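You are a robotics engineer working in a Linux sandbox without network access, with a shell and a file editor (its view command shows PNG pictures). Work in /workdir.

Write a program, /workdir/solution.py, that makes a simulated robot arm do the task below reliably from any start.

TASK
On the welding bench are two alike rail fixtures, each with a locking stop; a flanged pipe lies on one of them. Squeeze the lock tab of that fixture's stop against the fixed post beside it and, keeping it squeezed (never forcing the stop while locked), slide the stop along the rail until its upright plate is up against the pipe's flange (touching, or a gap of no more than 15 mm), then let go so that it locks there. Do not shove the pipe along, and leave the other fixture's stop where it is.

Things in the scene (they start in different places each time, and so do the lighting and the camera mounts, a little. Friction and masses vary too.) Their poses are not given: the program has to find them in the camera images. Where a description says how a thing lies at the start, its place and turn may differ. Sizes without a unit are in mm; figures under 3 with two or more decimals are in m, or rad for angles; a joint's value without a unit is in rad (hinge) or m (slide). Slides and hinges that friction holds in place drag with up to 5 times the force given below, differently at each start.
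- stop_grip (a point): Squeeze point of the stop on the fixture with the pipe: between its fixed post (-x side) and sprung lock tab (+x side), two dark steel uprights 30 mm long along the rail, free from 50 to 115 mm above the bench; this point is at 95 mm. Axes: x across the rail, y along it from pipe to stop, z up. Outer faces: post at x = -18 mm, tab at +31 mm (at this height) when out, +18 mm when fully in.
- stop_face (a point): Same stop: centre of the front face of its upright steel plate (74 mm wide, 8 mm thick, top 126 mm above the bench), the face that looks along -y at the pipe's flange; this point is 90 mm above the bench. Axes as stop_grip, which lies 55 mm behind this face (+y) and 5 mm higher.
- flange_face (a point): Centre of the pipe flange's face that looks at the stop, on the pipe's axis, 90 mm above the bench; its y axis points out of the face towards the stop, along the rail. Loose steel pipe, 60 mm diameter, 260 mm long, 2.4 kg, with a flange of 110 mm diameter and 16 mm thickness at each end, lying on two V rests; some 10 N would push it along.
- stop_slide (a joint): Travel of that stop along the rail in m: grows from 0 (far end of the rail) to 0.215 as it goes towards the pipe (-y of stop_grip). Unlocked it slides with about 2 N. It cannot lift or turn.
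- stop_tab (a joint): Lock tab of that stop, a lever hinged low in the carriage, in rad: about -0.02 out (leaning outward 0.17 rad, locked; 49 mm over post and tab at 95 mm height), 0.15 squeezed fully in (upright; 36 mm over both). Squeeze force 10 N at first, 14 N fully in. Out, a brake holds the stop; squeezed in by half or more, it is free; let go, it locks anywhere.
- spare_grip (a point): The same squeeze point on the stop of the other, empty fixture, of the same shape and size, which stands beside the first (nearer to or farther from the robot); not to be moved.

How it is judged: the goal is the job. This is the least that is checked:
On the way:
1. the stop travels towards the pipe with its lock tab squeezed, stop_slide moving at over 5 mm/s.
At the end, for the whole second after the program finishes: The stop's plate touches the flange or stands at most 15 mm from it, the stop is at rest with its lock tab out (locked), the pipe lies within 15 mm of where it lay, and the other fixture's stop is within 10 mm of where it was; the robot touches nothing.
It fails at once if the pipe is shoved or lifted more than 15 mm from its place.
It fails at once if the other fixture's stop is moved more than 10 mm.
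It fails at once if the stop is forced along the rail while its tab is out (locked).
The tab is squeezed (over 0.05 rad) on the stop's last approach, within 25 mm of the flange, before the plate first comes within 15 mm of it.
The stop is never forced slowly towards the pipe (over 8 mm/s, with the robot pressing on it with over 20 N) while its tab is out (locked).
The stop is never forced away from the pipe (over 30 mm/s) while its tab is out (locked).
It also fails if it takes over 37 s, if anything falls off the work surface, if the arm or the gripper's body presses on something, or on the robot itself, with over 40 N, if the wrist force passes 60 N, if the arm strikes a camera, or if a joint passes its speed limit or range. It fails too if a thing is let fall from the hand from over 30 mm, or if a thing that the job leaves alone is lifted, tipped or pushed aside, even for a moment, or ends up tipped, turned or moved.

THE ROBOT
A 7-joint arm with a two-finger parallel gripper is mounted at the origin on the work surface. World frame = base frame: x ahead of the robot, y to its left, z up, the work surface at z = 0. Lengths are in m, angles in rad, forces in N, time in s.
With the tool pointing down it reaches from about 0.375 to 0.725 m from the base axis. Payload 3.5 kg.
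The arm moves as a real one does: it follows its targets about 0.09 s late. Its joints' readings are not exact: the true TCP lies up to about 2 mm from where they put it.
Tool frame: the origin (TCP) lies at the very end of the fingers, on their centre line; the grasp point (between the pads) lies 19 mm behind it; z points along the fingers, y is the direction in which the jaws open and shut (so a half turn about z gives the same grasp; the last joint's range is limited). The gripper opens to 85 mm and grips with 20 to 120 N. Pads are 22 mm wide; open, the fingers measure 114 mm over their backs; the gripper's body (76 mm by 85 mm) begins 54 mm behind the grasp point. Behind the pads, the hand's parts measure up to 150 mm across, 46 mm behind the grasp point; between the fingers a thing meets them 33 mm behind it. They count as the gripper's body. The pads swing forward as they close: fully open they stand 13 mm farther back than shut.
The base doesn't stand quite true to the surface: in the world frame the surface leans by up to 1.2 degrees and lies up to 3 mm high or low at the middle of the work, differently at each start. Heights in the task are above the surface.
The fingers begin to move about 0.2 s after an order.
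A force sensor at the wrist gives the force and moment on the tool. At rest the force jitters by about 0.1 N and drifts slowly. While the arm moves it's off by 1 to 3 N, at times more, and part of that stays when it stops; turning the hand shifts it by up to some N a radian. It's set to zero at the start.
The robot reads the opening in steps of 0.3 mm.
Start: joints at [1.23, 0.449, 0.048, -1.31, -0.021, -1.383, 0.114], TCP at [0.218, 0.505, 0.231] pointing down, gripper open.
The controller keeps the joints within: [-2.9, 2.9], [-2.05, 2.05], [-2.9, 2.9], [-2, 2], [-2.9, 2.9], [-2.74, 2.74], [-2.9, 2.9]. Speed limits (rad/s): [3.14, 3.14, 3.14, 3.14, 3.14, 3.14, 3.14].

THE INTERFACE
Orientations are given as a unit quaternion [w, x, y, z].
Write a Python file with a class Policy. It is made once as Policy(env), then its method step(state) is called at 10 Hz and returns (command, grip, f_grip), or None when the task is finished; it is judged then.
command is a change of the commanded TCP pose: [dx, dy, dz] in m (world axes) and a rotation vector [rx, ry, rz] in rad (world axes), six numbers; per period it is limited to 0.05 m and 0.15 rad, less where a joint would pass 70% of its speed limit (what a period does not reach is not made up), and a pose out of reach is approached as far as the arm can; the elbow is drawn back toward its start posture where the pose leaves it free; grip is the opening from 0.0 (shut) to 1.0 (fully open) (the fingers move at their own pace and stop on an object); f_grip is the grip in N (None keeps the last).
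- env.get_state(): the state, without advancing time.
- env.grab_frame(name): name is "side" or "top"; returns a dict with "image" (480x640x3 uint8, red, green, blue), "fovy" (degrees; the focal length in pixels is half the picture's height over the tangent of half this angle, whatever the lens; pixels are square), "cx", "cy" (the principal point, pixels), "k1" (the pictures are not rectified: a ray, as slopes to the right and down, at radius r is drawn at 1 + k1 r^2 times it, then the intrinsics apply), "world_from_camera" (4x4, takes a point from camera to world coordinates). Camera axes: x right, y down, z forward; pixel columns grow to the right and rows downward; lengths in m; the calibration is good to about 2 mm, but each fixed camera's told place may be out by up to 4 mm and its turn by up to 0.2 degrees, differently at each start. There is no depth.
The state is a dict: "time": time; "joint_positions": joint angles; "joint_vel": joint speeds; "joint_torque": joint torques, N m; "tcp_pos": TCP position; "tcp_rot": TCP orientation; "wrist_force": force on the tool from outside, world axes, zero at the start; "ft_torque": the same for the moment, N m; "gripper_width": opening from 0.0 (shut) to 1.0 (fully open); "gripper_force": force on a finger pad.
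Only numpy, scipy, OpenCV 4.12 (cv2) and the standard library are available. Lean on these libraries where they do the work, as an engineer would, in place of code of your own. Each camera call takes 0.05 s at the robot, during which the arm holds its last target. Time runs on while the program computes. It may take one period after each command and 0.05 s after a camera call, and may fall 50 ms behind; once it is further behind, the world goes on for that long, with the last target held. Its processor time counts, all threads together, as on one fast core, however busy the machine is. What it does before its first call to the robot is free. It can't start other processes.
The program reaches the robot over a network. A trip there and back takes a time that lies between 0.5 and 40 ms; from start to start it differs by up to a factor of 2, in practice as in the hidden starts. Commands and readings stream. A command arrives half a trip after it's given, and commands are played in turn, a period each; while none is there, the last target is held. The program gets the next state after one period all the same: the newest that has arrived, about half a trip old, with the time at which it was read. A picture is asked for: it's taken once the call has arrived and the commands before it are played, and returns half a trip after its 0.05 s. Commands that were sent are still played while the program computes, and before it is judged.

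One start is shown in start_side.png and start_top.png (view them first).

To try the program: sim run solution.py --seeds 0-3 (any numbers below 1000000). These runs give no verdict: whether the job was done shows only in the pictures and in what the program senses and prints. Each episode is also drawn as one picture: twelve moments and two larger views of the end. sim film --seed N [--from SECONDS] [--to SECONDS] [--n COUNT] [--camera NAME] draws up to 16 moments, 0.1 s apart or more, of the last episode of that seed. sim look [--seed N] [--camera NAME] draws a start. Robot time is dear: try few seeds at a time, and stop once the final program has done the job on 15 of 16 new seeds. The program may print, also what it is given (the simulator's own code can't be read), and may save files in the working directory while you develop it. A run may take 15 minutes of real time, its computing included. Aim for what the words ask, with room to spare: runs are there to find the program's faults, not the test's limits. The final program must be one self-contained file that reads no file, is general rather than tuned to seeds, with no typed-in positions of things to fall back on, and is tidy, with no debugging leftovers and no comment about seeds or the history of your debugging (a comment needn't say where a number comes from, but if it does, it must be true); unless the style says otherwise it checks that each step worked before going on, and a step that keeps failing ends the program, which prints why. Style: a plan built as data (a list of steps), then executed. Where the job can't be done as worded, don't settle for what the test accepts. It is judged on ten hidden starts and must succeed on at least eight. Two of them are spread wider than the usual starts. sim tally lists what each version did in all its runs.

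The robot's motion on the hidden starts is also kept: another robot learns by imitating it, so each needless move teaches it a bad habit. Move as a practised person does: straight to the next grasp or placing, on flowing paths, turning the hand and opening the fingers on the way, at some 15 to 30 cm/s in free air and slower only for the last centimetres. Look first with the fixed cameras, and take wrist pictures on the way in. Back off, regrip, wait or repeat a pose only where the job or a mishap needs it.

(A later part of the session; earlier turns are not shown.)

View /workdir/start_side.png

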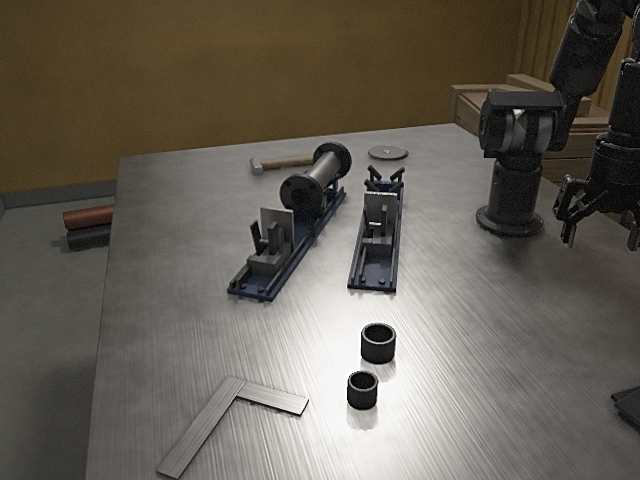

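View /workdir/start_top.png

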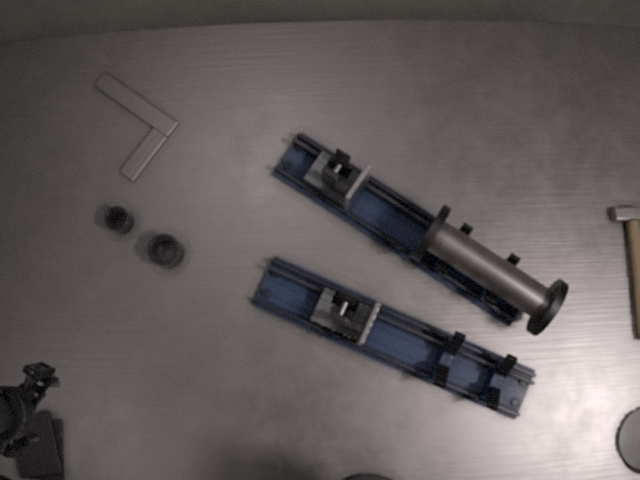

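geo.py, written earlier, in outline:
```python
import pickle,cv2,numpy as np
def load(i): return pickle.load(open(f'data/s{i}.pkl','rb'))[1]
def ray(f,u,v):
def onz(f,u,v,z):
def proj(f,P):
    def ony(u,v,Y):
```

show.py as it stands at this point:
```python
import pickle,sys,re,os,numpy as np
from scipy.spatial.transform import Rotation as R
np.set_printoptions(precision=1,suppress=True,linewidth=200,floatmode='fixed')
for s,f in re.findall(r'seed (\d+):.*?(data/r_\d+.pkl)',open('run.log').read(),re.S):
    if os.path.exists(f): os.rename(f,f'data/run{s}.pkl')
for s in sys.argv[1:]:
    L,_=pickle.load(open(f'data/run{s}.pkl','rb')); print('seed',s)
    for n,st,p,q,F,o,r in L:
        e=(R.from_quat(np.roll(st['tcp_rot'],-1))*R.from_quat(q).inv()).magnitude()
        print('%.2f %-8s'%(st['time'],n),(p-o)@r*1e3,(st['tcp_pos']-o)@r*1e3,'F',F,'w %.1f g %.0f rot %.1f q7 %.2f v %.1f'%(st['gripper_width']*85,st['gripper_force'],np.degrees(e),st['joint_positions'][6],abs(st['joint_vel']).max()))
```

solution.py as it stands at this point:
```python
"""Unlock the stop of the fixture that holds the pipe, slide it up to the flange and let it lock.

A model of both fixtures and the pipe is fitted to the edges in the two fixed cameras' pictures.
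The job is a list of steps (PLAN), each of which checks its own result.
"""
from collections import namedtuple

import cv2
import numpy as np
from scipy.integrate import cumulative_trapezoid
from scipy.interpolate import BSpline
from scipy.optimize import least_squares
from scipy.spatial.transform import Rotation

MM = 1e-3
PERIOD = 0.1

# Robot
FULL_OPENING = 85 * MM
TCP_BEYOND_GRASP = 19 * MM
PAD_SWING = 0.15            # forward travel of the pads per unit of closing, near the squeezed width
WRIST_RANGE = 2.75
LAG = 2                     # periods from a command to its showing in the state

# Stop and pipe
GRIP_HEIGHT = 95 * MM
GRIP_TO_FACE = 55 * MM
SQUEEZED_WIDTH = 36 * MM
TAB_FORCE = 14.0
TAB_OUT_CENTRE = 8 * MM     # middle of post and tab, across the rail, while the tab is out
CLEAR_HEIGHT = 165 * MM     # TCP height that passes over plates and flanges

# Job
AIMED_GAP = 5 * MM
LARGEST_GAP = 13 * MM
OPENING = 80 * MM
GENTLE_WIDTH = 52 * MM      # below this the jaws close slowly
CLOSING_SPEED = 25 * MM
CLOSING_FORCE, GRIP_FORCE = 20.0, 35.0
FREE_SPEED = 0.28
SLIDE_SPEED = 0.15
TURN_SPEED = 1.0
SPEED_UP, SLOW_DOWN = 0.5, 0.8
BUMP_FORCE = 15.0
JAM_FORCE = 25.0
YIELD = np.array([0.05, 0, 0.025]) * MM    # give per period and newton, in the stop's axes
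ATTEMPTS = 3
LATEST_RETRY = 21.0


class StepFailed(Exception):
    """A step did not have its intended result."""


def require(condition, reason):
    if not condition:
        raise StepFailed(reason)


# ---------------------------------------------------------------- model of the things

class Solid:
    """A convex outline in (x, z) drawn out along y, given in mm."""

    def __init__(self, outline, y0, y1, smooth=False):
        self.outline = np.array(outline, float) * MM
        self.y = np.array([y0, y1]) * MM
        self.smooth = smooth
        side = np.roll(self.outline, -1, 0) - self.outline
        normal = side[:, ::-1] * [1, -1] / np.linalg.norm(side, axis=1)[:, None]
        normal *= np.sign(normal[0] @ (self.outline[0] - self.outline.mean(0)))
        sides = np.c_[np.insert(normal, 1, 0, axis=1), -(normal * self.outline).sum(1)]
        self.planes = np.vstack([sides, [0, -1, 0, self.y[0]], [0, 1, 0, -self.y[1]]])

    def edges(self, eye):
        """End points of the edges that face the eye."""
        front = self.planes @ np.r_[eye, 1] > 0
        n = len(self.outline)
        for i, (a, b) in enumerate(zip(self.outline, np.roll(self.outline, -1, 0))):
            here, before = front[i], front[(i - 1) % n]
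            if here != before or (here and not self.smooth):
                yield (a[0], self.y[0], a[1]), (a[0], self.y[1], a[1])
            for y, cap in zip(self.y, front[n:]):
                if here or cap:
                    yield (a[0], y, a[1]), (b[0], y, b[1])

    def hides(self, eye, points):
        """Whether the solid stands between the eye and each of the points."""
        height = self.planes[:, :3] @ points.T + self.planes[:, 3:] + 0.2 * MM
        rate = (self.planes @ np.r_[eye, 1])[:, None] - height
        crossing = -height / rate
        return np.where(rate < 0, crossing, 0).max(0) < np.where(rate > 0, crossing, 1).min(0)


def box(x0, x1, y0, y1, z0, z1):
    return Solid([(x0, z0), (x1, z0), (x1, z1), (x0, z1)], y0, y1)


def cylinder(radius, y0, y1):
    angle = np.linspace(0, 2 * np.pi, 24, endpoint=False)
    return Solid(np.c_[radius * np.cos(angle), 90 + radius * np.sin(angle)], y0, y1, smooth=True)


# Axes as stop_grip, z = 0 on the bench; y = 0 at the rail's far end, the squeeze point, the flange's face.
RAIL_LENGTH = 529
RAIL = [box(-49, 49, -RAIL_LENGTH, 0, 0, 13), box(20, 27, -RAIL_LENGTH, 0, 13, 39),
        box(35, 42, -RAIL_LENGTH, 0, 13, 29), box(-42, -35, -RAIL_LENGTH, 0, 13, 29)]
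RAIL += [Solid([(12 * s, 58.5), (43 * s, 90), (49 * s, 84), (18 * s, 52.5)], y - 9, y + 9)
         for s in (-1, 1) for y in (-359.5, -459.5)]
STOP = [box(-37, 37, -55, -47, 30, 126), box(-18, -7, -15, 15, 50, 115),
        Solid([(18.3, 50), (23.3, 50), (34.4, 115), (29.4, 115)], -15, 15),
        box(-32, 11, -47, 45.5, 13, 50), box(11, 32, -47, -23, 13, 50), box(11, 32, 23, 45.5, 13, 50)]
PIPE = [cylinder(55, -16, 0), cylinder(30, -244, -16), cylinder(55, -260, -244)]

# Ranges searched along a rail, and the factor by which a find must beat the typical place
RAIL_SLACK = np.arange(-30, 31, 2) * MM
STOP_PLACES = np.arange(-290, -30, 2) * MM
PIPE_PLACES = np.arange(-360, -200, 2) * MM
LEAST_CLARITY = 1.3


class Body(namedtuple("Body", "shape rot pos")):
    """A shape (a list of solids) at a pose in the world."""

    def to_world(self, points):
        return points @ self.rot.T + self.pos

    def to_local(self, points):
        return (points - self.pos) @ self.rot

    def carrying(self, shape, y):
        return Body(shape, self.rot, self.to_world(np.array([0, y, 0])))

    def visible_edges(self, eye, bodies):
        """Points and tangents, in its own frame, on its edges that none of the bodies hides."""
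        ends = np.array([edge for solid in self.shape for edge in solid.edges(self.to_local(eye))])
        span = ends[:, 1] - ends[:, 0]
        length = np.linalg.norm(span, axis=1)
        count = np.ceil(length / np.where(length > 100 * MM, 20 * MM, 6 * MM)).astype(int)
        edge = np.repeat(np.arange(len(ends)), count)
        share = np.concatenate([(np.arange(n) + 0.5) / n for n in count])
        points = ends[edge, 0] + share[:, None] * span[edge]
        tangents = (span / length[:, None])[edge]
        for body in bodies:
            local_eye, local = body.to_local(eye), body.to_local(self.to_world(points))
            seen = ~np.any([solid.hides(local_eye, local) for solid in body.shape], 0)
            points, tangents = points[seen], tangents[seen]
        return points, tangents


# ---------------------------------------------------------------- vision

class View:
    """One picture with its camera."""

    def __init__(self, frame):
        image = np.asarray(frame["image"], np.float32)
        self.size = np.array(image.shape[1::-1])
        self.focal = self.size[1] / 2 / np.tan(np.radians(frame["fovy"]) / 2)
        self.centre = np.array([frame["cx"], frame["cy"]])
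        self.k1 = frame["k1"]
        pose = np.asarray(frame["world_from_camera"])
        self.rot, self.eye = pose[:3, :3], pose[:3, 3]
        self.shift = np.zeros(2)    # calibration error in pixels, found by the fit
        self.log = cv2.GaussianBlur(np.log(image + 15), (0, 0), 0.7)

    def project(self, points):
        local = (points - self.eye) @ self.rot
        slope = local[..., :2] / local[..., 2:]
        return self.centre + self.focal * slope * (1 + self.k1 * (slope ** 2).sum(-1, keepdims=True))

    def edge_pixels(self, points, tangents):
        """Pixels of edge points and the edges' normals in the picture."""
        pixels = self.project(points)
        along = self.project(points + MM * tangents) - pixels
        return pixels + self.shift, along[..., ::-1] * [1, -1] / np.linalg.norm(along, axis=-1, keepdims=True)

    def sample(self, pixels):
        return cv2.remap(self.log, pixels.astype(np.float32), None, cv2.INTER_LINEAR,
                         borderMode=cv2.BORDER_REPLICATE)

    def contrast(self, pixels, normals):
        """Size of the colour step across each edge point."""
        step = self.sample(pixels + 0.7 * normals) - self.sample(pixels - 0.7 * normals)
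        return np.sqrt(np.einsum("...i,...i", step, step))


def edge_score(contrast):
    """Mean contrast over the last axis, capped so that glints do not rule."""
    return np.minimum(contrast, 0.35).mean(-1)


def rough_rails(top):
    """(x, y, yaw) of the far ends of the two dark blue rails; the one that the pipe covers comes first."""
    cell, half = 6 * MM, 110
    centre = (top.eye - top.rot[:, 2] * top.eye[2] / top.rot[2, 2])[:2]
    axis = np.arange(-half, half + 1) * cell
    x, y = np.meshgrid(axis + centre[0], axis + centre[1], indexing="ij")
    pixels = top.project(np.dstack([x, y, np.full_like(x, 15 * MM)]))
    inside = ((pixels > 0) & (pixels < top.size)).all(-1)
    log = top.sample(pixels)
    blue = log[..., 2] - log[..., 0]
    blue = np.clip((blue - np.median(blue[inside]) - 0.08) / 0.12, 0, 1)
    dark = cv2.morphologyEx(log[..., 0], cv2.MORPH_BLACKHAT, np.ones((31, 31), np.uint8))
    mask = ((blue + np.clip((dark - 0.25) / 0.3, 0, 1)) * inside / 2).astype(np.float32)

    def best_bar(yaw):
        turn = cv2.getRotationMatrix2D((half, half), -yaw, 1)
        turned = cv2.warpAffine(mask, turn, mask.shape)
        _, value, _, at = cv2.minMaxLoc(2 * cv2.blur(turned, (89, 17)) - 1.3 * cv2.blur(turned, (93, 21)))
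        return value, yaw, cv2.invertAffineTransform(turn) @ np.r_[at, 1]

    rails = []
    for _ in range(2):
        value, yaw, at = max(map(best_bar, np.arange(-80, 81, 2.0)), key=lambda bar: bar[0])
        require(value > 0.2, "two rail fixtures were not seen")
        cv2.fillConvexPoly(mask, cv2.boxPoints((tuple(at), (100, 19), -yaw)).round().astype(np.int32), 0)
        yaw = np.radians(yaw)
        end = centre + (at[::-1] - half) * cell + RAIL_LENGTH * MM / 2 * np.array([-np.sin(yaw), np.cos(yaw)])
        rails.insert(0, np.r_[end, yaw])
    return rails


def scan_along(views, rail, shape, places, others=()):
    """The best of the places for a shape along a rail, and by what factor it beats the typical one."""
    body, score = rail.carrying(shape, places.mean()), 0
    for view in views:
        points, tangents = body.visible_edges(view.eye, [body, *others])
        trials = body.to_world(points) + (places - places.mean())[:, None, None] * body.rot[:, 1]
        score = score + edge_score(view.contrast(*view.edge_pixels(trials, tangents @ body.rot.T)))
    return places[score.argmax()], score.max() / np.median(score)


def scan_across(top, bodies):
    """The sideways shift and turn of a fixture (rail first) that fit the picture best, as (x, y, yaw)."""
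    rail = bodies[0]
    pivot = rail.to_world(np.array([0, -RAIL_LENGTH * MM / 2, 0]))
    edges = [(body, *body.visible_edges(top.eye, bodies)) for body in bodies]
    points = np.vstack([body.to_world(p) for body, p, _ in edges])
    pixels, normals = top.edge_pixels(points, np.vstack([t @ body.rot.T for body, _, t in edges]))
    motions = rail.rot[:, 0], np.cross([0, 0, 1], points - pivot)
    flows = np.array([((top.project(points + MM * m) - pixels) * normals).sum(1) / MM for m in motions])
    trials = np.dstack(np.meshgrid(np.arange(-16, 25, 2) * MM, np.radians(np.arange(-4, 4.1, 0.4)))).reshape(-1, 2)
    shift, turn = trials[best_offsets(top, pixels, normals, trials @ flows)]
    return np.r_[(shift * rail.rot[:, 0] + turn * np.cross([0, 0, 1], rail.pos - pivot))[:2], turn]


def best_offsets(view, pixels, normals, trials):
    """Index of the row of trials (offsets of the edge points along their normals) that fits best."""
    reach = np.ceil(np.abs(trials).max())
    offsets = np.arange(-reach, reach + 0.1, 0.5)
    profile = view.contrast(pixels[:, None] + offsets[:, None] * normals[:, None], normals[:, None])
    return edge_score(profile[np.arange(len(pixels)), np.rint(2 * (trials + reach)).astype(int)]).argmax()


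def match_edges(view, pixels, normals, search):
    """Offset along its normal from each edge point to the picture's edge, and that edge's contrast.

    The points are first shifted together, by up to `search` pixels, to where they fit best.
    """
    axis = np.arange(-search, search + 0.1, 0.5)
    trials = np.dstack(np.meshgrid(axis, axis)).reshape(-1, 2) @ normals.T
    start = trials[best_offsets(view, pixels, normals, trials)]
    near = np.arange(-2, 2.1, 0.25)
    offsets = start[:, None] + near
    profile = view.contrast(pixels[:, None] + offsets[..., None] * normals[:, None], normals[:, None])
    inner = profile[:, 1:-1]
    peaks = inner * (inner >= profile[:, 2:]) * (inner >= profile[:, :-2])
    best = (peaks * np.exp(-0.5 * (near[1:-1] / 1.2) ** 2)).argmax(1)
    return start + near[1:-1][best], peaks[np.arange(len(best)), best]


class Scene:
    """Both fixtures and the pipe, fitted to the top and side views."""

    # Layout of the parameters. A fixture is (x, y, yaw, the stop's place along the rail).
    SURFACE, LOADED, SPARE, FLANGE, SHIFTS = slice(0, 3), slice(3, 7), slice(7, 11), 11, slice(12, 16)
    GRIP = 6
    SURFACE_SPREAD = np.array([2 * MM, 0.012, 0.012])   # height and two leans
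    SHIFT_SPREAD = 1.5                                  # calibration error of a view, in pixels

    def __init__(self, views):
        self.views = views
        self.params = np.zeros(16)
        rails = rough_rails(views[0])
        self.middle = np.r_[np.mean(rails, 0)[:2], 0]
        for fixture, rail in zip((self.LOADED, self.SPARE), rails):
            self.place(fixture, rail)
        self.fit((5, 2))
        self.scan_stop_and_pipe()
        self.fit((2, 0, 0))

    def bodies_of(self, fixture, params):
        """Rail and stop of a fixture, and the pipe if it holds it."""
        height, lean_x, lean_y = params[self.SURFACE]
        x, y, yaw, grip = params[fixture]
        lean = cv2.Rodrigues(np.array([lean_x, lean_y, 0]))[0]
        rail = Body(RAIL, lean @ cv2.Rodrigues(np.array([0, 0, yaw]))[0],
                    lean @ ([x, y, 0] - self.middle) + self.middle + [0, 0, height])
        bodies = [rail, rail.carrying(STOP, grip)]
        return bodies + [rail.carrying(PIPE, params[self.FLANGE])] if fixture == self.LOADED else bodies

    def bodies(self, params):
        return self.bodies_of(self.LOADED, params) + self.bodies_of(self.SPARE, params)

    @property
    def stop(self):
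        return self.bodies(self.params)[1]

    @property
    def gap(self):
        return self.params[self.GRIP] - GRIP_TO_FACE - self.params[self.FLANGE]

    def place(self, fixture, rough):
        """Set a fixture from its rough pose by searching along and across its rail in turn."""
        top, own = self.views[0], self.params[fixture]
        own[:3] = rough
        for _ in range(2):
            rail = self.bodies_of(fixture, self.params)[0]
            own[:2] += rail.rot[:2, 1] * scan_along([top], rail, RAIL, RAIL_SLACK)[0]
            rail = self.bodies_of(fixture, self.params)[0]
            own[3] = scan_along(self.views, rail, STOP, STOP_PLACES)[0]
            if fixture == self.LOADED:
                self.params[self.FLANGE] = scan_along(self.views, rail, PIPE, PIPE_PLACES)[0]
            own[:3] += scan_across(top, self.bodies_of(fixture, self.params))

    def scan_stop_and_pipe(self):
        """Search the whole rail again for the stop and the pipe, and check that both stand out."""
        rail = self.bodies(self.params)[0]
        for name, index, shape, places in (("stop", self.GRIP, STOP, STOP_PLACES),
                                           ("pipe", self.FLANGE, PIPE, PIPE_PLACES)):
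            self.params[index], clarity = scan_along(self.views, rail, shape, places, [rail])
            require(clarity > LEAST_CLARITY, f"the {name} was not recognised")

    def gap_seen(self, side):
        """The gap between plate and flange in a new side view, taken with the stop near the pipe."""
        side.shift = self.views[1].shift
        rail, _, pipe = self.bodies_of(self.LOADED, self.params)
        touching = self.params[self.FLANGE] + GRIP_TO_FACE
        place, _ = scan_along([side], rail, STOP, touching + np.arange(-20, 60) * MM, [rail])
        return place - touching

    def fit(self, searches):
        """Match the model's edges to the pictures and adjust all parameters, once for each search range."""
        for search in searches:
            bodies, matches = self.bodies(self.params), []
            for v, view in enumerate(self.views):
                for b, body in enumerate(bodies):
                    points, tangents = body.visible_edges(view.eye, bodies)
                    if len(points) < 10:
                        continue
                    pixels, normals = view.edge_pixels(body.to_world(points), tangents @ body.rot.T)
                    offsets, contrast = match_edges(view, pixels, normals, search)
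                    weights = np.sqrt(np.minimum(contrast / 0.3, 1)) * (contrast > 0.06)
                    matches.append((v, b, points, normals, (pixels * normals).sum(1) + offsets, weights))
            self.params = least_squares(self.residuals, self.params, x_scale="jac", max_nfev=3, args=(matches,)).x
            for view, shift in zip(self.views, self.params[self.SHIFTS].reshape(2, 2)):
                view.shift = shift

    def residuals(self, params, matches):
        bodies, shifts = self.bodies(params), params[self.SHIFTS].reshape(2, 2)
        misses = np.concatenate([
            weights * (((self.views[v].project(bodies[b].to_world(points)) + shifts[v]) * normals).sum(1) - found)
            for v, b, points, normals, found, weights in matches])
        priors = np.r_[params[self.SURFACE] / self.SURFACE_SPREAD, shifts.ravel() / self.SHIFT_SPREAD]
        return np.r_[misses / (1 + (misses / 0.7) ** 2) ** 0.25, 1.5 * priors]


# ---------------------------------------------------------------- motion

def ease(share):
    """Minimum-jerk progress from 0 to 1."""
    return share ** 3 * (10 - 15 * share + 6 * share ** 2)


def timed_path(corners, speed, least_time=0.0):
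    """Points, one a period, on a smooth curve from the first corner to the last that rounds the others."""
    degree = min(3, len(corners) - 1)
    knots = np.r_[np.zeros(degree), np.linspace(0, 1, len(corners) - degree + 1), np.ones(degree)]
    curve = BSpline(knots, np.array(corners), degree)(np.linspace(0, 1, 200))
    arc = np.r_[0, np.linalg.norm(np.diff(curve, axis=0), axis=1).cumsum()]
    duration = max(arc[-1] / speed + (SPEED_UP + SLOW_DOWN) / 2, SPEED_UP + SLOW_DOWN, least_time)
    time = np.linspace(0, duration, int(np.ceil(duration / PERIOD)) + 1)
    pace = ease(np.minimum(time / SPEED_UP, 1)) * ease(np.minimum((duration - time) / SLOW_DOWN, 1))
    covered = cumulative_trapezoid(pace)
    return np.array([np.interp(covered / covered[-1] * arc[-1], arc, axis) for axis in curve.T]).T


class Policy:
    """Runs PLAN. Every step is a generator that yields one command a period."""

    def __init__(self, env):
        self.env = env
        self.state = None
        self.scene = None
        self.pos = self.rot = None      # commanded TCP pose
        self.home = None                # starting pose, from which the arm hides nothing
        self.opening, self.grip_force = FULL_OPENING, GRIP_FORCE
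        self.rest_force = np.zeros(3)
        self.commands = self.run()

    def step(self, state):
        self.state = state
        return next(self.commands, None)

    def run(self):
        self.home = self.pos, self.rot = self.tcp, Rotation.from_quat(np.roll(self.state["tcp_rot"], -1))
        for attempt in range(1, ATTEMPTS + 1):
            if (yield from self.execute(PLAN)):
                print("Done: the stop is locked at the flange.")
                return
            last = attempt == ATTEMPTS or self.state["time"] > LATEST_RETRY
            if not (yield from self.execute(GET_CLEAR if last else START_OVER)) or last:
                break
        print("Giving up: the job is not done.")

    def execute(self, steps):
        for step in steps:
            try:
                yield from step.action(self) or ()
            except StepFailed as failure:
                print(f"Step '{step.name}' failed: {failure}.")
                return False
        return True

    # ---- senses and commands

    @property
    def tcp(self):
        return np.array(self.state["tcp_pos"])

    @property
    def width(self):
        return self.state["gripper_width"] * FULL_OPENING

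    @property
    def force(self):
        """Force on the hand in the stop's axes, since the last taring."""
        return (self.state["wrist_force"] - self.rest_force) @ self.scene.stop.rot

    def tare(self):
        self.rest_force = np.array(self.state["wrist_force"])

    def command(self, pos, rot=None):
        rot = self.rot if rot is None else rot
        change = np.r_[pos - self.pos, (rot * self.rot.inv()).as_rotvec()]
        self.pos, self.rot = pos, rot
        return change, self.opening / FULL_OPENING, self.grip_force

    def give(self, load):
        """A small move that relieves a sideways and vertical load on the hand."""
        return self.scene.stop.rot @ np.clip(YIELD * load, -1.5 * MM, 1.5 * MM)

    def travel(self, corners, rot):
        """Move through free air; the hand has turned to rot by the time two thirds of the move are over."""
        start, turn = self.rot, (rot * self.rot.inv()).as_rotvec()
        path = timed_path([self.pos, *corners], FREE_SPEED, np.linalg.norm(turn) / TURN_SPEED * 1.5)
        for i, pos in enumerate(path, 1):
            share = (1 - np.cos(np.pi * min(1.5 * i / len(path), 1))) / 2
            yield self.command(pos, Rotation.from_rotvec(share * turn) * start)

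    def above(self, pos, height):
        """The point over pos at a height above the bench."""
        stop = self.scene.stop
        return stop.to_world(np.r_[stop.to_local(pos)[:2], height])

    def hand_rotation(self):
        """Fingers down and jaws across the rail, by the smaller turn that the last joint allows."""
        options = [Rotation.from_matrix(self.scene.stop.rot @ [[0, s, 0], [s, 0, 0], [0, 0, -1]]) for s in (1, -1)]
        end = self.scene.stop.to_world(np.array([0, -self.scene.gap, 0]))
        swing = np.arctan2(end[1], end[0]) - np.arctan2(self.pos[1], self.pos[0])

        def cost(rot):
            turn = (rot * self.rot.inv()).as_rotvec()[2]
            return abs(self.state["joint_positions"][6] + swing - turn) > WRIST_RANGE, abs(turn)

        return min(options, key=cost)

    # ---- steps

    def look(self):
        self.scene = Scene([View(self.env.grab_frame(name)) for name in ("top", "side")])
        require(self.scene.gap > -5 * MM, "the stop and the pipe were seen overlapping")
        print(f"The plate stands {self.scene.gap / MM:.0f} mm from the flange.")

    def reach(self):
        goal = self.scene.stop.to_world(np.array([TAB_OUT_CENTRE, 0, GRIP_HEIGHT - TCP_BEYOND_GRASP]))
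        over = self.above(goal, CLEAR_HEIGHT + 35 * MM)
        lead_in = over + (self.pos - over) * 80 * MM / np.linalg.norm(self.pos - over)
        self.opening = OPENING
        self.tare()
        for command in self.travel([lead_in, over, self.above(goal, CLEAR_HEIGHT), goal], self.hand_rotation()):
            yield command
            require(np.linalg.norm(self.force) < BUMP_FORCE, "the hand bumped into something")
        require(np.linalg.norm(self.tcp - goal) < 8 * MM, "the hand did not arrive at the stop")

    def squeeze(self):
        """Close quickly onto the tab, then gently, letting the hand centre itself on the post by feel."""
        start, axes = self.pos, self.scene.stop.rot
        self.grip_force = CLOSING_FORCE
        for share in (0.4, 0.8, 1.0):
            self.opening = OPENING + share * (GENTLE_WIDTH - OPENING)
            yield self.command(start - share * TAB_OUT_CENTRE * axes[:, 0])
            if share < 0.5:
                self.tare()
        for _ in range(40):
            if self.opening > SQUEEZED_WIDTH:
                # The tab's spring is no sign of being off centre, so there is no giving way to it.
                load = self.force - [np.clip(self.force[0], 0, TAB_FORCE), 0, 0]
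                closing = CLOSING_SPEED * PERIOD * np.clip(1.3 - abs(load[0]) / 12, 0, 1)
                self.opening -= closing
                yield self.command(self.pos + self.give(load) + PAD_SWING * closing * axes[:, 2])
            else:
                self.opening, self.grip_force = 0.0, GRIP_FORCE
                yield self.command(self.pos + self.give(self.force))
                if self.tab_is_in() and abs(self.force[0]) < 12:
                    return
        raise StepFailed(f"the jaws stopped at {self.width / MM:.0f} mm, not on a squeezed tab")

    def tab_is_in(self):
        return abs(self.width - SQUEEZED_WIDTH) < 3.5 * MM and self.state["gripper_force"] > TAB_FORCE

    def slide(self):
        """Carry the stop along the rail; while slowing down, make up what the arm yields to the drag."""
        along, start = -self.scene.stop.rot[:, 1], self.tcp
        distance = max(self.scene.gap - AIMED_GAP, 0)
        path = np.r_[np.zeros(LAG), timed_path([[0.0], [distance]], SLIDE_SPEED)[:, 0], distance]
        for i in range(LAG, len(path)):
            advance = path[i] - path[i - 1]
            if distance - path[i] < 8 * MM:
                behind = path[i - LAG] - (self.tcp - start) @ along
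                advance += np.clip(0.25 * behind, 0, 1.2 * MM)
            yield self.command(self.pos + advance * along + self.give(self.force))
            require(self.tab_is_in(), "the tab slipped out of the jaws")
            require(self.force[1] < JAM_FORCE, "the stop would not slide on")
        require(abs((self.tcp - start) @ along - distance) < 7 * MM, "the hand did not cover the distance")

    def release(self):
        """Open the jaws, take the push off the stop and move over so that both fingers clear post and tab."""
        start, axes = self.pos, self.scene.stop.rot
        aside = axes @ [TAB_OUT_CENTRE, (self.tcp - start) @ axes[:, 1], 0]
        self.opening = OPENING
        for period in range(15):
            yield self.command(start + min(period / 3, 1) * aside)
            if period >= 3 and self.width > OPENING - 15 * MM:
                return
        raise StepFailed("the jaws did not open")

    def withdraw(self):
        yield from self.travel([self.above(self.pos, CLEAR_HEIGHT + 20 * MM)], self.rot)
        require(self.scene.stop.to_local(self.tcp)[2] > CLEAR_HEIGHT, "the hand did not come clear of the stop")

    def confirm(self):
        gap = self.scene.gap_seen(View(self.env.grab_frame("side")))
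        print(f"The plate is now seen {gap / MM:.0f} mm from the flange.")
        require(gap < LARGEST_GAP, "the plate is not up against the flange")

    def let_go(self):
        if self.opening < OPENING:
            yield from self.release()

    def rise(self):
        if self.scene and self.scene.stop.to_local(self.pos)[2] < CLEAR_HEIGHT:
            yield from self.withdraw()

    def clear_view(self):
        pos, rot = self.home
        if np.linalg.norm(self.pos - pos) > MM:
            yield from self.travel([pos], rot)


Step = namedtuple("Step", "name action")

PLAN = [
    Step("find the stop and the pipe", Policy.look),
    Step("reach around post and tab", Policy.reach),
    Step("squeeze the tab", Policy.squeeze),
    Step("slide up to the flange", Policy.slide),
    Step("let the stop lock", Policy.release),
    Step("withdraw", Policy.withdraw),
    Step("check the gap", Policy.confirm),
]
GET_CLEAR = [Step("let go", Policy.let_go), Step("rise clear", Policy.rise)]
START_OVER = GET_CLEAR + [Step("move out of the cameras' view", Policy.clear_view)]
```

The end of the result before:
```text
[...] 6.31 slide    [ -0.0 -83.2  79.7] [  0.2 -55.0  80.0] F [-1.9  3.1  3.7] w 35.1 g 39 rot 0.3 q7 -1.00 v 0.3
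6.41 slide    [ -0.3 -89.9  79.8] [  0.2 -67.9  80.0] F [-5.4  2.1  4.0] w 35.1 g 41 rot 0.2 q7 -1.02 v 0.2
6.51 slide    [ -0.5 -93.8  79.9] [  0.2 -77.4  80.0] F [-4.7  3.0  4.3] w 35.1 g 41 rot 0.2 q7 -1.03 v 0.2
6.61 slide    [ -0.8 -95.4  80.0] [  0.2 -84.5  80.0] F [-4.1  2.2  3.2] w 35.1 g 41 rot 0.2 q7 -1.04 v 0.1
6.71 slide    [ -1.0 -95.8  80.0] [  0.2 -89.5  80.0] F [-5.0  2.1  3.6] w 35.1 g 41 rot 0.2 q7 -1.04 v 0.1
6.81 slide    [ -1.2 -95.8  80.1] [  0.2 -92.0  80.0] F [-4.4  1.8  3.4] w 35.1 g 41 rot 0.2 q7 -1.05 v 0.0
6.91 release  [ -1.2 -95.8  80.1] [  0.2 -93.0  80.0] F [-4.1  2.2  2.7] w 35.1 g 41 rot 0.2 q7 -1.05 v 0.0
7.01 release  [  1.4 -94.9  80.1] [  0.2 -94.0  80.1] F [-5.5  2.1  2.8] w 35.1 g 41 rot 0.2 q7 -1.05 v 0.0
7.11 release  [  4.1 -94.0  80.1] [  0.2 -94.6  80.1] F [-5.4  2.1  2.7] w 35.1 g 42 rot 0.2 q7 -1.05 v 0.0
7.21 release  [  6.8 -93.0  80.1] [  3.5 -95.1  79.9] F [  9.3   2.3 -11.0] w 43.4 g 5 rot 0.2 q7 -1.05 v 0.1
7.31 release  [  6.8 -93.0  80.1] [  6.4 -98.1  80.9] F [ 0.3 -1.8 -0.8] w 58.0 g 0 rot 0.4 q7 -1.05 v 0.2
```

```bash
cd /workdir; python3 - <<'E'
import pickle,numpy as np
from scipy.optimize import least_squares
np.set_printoptions(precision=3,suppress=True,linewidth=200)
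X=[]
for s in (2,8,9):
    L,_=pickle.load(open(f'data/run{s}.pkl','rb'))
    for l in L:
        p=l[1]['tcp_pos'];q=l[1]['joint_positions'];X.append((np.hypot(*p[:2]),p[2],q[3]))
        if s==9 and 3<l[1]['time']<4.3 or s==9 and l is L[-1]: print(np.array(X[-1]),q)
X=np.array(X)
f=lambda a:X[:,0]**2+(X[:,1]+a[0])**2-a[1]-a[2]*np.cos(X[:,2]+a[3])
r=least_squares(f,[0,.3,.3,0]);a=r.x;print(a,r.fun.std(),X[:,2].min())
for z in(.08,.14,.17,.2,.23):print(z,np.sqrt(a[1]+a[2]-(z+a[0])**2), np.sqrt(a[1]+a[2]*np.cos(-2+a[3])-(z+a[0])**2))
s=open('solution.py').read()
def rep(a,b):
    global s
    assert s.count(a)==1,a
    s=s.replace(a,b)
rep("AIMED_GAP = 5","AIMED_GAP = 6")
rep("np.clip(0.25 * behind, 0, 1.2 * MM)","np.clip(0.25 * (behind - MM), 0, MM)")
open('solution.py','w').write(s)
E
cat > probe.py <<'E'

def probe(self):
    along=-self.scene.stop.rot[:,1]
    for _ in range(5): yield self.command(self.pos)
    p0=self.tcp; out=[]; f0=self.force[1]
    for i in range(22):
        yield self.command(self.pos+.7*MM*along+self.give(self.force))
        out.append('%.1f:%.0f'%((self.tcp-p0)@along*1e3,self.force[1]))
        if self.force[1]>f0+6: break
    print('probe mm:N',' '.join(out))
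PLAN.insert(4,Step('probe',probe))
E
cat solution.py probe.py tail.py > dev.py; sim run dev.py --seeds 0,5,11 | tee run.log; python3 show.py
```

```text
[ 0.604  0.204 -1.104] [ 0.276  0.632 -0.056 -1.104  0.035 -1.42  -0.785]
[ 0.619  0.203 -1.04 ] [ 0.226  0.671 -0.039 -1.04   0.026 -1.444 -0.816]
[ 0.636  0.201 -0.969] [ 0.179  0.714 -0.019 -0.969  0.013 -1.473 -0.845]
[ 0.653  0.199 -0.888] [ 0.133  0.761  0.004 -0.888 -0.003 -1.506 -0.872]
[ 0.671  0.197 -0.796] [ 0.09   0.814  0.03  -0.796 -0.023 -1.546 -0.897]
[ 0.69   0.193 -0.696] [ 0.049  0.873  0.059 -0.696 -0.047 -1.585 -0.92 ]
[ 0.706  0.18  -0.623] [ 0.015  0.928  0.082 -0.623 -0.069 -1.6   -0.939]
[ 0.713  0.157 -0.632] [ 0.002  0.956  0.087 -0.632 -0.073 -1.564 -0.948]
[ 0.715  0.132 -0.676] [-0.001  0.967  0.087 -0.676 -0.073 -1.508 -0.95 ]
[ 0.715  0.11  -0.719] [-0.002  0.976  0.085 -0.719 -0.072 -1.457 -0.951]
[ 0.715  0.093 -0.75 ] [-0.002  0.984  0.084 -0.75  -0.072 -1.418 -0.95 ]
[ 0.714  0.082 -0.769] [-0.003  0.991  0.084 -0.769 -0.072 -1.394 -0.948]
[ 0.714  0.075 -0.779] [-0.003  0.995  0.085 -0.779 -0.074 -1.381 -0.946]
[ 0.673  0.179 -0.862] [-0.146  0.798  0.15  -0.862 -0.109 -1.502 -1.039]
[0.071 0.291 0.322 0.052] 0.003628195730579499 -1.8648079274916602
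0.08 0.7681068509615323 0.3866354196607543
0.14 0.7538365164497555 0.3574469286136175
0.17 0.7447886767752534 0.3379482006089676
0.2 0.7344051011343559 0.3144036669862002
0.23 0.7226282115249126 0.28581522935963355
seed 0: ran (10.41 s, 0.46 s of it while the program computed)
  peaks (forces smoothed over 0.04 s; joint_speed as a share of its limit): {'wrist_N': 12.78, 'joint_speed': 0.47}
  printed:
    The plate stands 132 mm from the flange.
    probe mm:N 0.1:7 0.7:7 1.4:7 2.2:7 3.0:7 3.7:7 4.5:7 5.3:7 5.5:10 5.6:12 5.7:13
    The plate is now seen 0 mm from the flange.
    Done: the stop is locked at the flange.
    data/r_1799226128161317606.pkl
seed 5: ran (11.63 s, 0.47 s of it while the program computed)
  peaks (forces smoothed over 0.04 s; joint_speed as a share of its limit): {'wrist_N': 12.47, 'joint_speed': 0.31}
  printed:
    The plate stands 96 mm from the flange.
    probe mm:N 0.0:4 0.6:3 1.3:3 2.0:4 2.6:3 3.2:4 3.9:4 4.4:4 5.0:4 5.5:3 5.5:5 5.5:6 5.5:7 5.4:8 5.5:10
    The plate is now seen 1 mm from the flange.
    Done: the stop is locked at the flange.
    data/r_1799226129660690799.pkl
seed 11: ran (12.78 s, 0.44 s of it while the program computed)
  peaks (forces smoothed over 0.04 s; joint_speed as a share of its limit): {'wrist_N': 12.22, 'joint_speed': 0.21}
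  printed:
    The plate stands 151 mm from the flange.
    probe mm:N 0.0:5 0.6:4 1.4:4 2.5:5 3.5:4 4.3:4 4.9:6 4.9:8 4.9:10 5.3:10 6.0:10 6.6:10 7.3:10 7.9:10 8.6:10 9.3:10 10.0:10 10.7:10 11.4:10 12.1:10 12.8:10 13.5:10
    The plate is now seen -10 mm from the flange.
    Done: the stop is locked at the flange.
    data/r_1799226130582401728.pkl
seed 0 drawn, picture: /workdir/pics/film_19_0.png
seed 5 drawn, picture: /workdir/pics/film_19_5.png
seed 11 drawn, picture: /workdir/pics/film_19_11.png
3 run
```

```bash
cd /workdir; python3 - <<'E'
s=open('solution.py').read()
def rep(a,b):
    global s
    assert s.count(a)==1,a
    s=s.replace(a,b)
rep("CLEAR_HEIGHT = 165 * MM     # TCP height that passes over plates and flanges","CLEAR_HEIGHT = 150 * MM     # TCP height that clears plates and flanges\nHOVER_HEIGHT = 180 * MM")
rep("CLEAR_HEIGHT + 35 * MM","HOVER_HEIGHT");rep("CLEAR_HEIGHT + 20 * MM","HOVER_HEIGHT")
rep('''require(self.scene.stop.to_local(self.tcp)[2] > CLEAR_HEIGHT, "the''','''require(not self.is_low(), "the''')
rep('''                yield from step.action(self) or ()
''','''                if step.when is None or step.when(self):
                    yield from step.action(self) or ()
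''')
rep('''Every step is a generator that yields one command a period.''','''A step that moves the robot is a generator that yields one command a period.''')
a=s.index('    def let_go(')
s=s[:a]+'''    def go_home(self):
        pos, rot = self.home
        yield from self.travel([self.above(self.pos, HOVER_HEIGHT), pos], rot)


Step = namedtuple("Step", "name action when", defaults=[None])

PLAN = [
    Step("find the stop and the pipe", Policy.look),
    Step("reach around post and tab", Policy.reach, when=Policy.gap_was_open),
    Step("squeeze the tab", Policy.squeeze, when=Policy.gap_was_open),
    Step("slide up to the flange", Policy.slide, when=Policy.gap_was_open),
    Step("let the stop lock", Policy.release, when=Policy.is_gripping),
    Step("withdraw", Policy.withdraw, when=Policy.is_low),
    Step("check the gap", Policy.confirm, when=Policy.gap_was_open),
]
GET_CLEAR = [
    Step("let go", Policy.release, when=Policy.is_gripping),
    Step("rise clear", Policy.withdraw, when=Policy.is_low),
]
START_OVER = GET_CLEAR + [Step("leave the cameras' view", Policy.go_home, when=Policy.is_away)]
'''
rep('''    def tab_is_in(self):
        return abs(self.width - SQUEEZED_WIDTH) < 3.5 * MM and self.state["gripper_force"] > TAB_FORCE

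''','')
rep('''    # ---- steps
''','''    # ---- conditions

    def gap_was_open(self):
        return self.scene.gap > LARGEST_GAP - 2 * MM

    def tab_is_in(self):
        return abs(self.width - SQUEEZED_WIDTH) < 3.5 * MM and self.state["gripper_force"] > TAB_FORCE

    def is_gripping(self):
        return self.opening < OPENING

    def is_low(self):
        return self.scene is not None and self.scene.stop.to_local(self.tcp)[2] < CLEAR_HEIGHT

    def is_away(self):
        return np.linalg.norm(self.pos - self.home[0]) > MM

    # ---- steps
''')
rep('''        rail, _, pipe = self.bodies_of(self.LOADED, self.params)
''','''        rail = self.bodies(self.params)[0]
''')
rep('''    """The sideways shift and turn of a fixture (rail first) that fit the picture best, as (x, y, yaw)."""''','''    """The sideways shift and turn of a fixture's bodies (rail first) that fit best, as a change of (x, y, yaw)."""''')
rep("LATEST_RETRY = 21.0","LATEST_RETRY = 20.0         # no new attempt is begun after this time")
rep("SPEED_UP, SLOW_DOWN = 0.5, 0.8","SPEED_UP, SLOW_DOWN = 0.5, 0.8    # seconds at the start and the end of a move")
open('solution.py','w').write(s)
E
cat > t4.py <<'E'
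from solution import *;import solution as S;from geo import load
rr=S.rough_rails;sa=S.scan_along;C=[]
def spy(*a):
    r=sa(*a);C.append(r[1]);return r
S.scan_along=spy;S.LEAST_CLARITY=0
for i in range(12):
    f=load(i);o=[]
    for d in(1,-1):
        S.rough_rails=lambda t:rr(t)[::d]
        sc=Scene([View(f['top'][0]),View(f['side'][0])]);o+=C[-2:]+[sc.gap]
    print(i,np.round(o,2).tolist())
E
OMP_NUM_THREADS=1 python3 t4.py
```

```text
0 [1.91, 2.61, 0.13, 2.1, 1.56, -0.02]
1 [2.08, 2.35, 0.1, 1.94, 1.22, 0.05]
2 [2.05, 2.28, 0.12, 2.15, 1.41, 0.04]
3 [2.08, 2.32, 0.13, 1.78, 1.66, -0.02]
4 [2.17, 3.08, 0.09, 1.92, 1.5, -0.04]
5 [2.15, 2.44, 0.1, 1.69, 1.57, 0.0]
6 [2.21, 2.75, 0.14, 2.41, 1.65, -0.04]
7 [2.34, 2.81, 0.1, 2.19, 1.5, 0.07]
8 [1.93, 2.67, 0.16, 2.42, 1.77, -0.05]
9 [2.31, 2.52, 0.1, 2.02, 1.27, 0.05]
10 [2.46, 2.53, 0.14, 2.16, 1.51, -0.0]
11 [2.35, 3.0, 0.15, 2.79, 1.4, 0.21]
```

```bash
cd /workdir; python3 - <<'E'
s=open('solution.py').read()
def rep(a,b):
    global s
    assert s.count(a)==1,a
    s=s.replace(a,b)
rep('''    def __init__(self, views):
        self.views = views
        self.params = np.zeros(16)
        rails = rough_rails(views[0])
''','''    def __init__(self, views, rails):
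        self.views = views
        self.params = np.zeros(16)
''')
rep("        self.scan_stop_and_pipe()\n","""        self.stop_clarity = self.rescan(self.GRIP, STOP, STOP_PLACES)
        self.pipe_clarity = self.rescan(self.FLANGE, PIPE, PIPE_PLACES)
""")
a=s.index('    def scan_stop_and_pipe');b=s.index('    def gap_seen')
s=s[:a]+'''    def rescan(self, index, shape, places):
        """Search the aligned rail again for the stop or the pipe; returns how clearly it stands out."""
        rail = self.bodies(self.params)[0]
        self.params[index], clarity = scan_along(self.views, rail, shape, places, [rail])
        return clarity

'''+s[b:]
rep('''

# ---------------------------------------------------------------- motion''','''

def find_scene(top_frame, side_frame):
    """Fit the scene; if the pipe is in doubt on the likelier rail, try it on the other one as well."""
    rails, scenes = rough_rails(View(top_frame)), []
    for order in (rails, rails[::-1]):
        scenes.append(Scene([View(top_frame), View(side_frame)], order))
        if scenes[-1].pipe_clarity > SURE_CLARITY:
            break
    scene = max(scenes, key=lambda s: s.pipe_clarity)
    require(scene.pipe_clarity > LEAST_CLARITY, "the pipe was not recognised")
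    require(scene.stop_clarity > LEAST_CLARITY, "the stop was not recognised")
    return scene


# ---------------------------------------------------------------- motion''')
rep('''Scene([View(self.env.grab_frame(name)) for name in ("top", "side")])''','''find_scene(self.env.grab_frame("top"), self.env.grab_frame("side"))''')
rep("LEAST_CLARITY = 1.3","LEAST_CLARITY, SURE_CLARITY = 1.35, 2.0")
rep("and the factor by which","and factors by which")
rep("the one that the pipe covers comes first","the more covered one comes first")
open('solution.py','w').write(s)
E
cat > fault.py <<'E'

_fs=find_scene; _n=[0]
def find_scene(a,b):
    sc=_fs(a,b); _n[0]+=1
    if _n[0]==1: sc.params[6]+=.034   # grasp beside the uprights
    return sc
E
cat solution.py fault.py tail.py > dev.py; sim run dev.py --seeds 7 | tee run.log; python3 show.py
```

```text
seed 7: ran (20.92 s, 0.95 s of it while the program computed)
  peaks (forces smoothed over 0.04 s; joint_speed as a share of its limit): {'wrist_N': 13.91, 'joint_speed': 0.34}
  printed:
    The plate stands 137 mm from the flange.
    Step 'squeeze the tab' failed: the jaws stopped at 0 mm, not on a squeezed tab.
    The plate stands 103 mm from the flange.
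    The plate is now seen 5 mm from the flange.
    Done: the stop is locked at the flange.
    data/r_1799226215510054383.pkl
seed 7 drawn, picture: /workdir/pics/film_20_7.png
1 run
```

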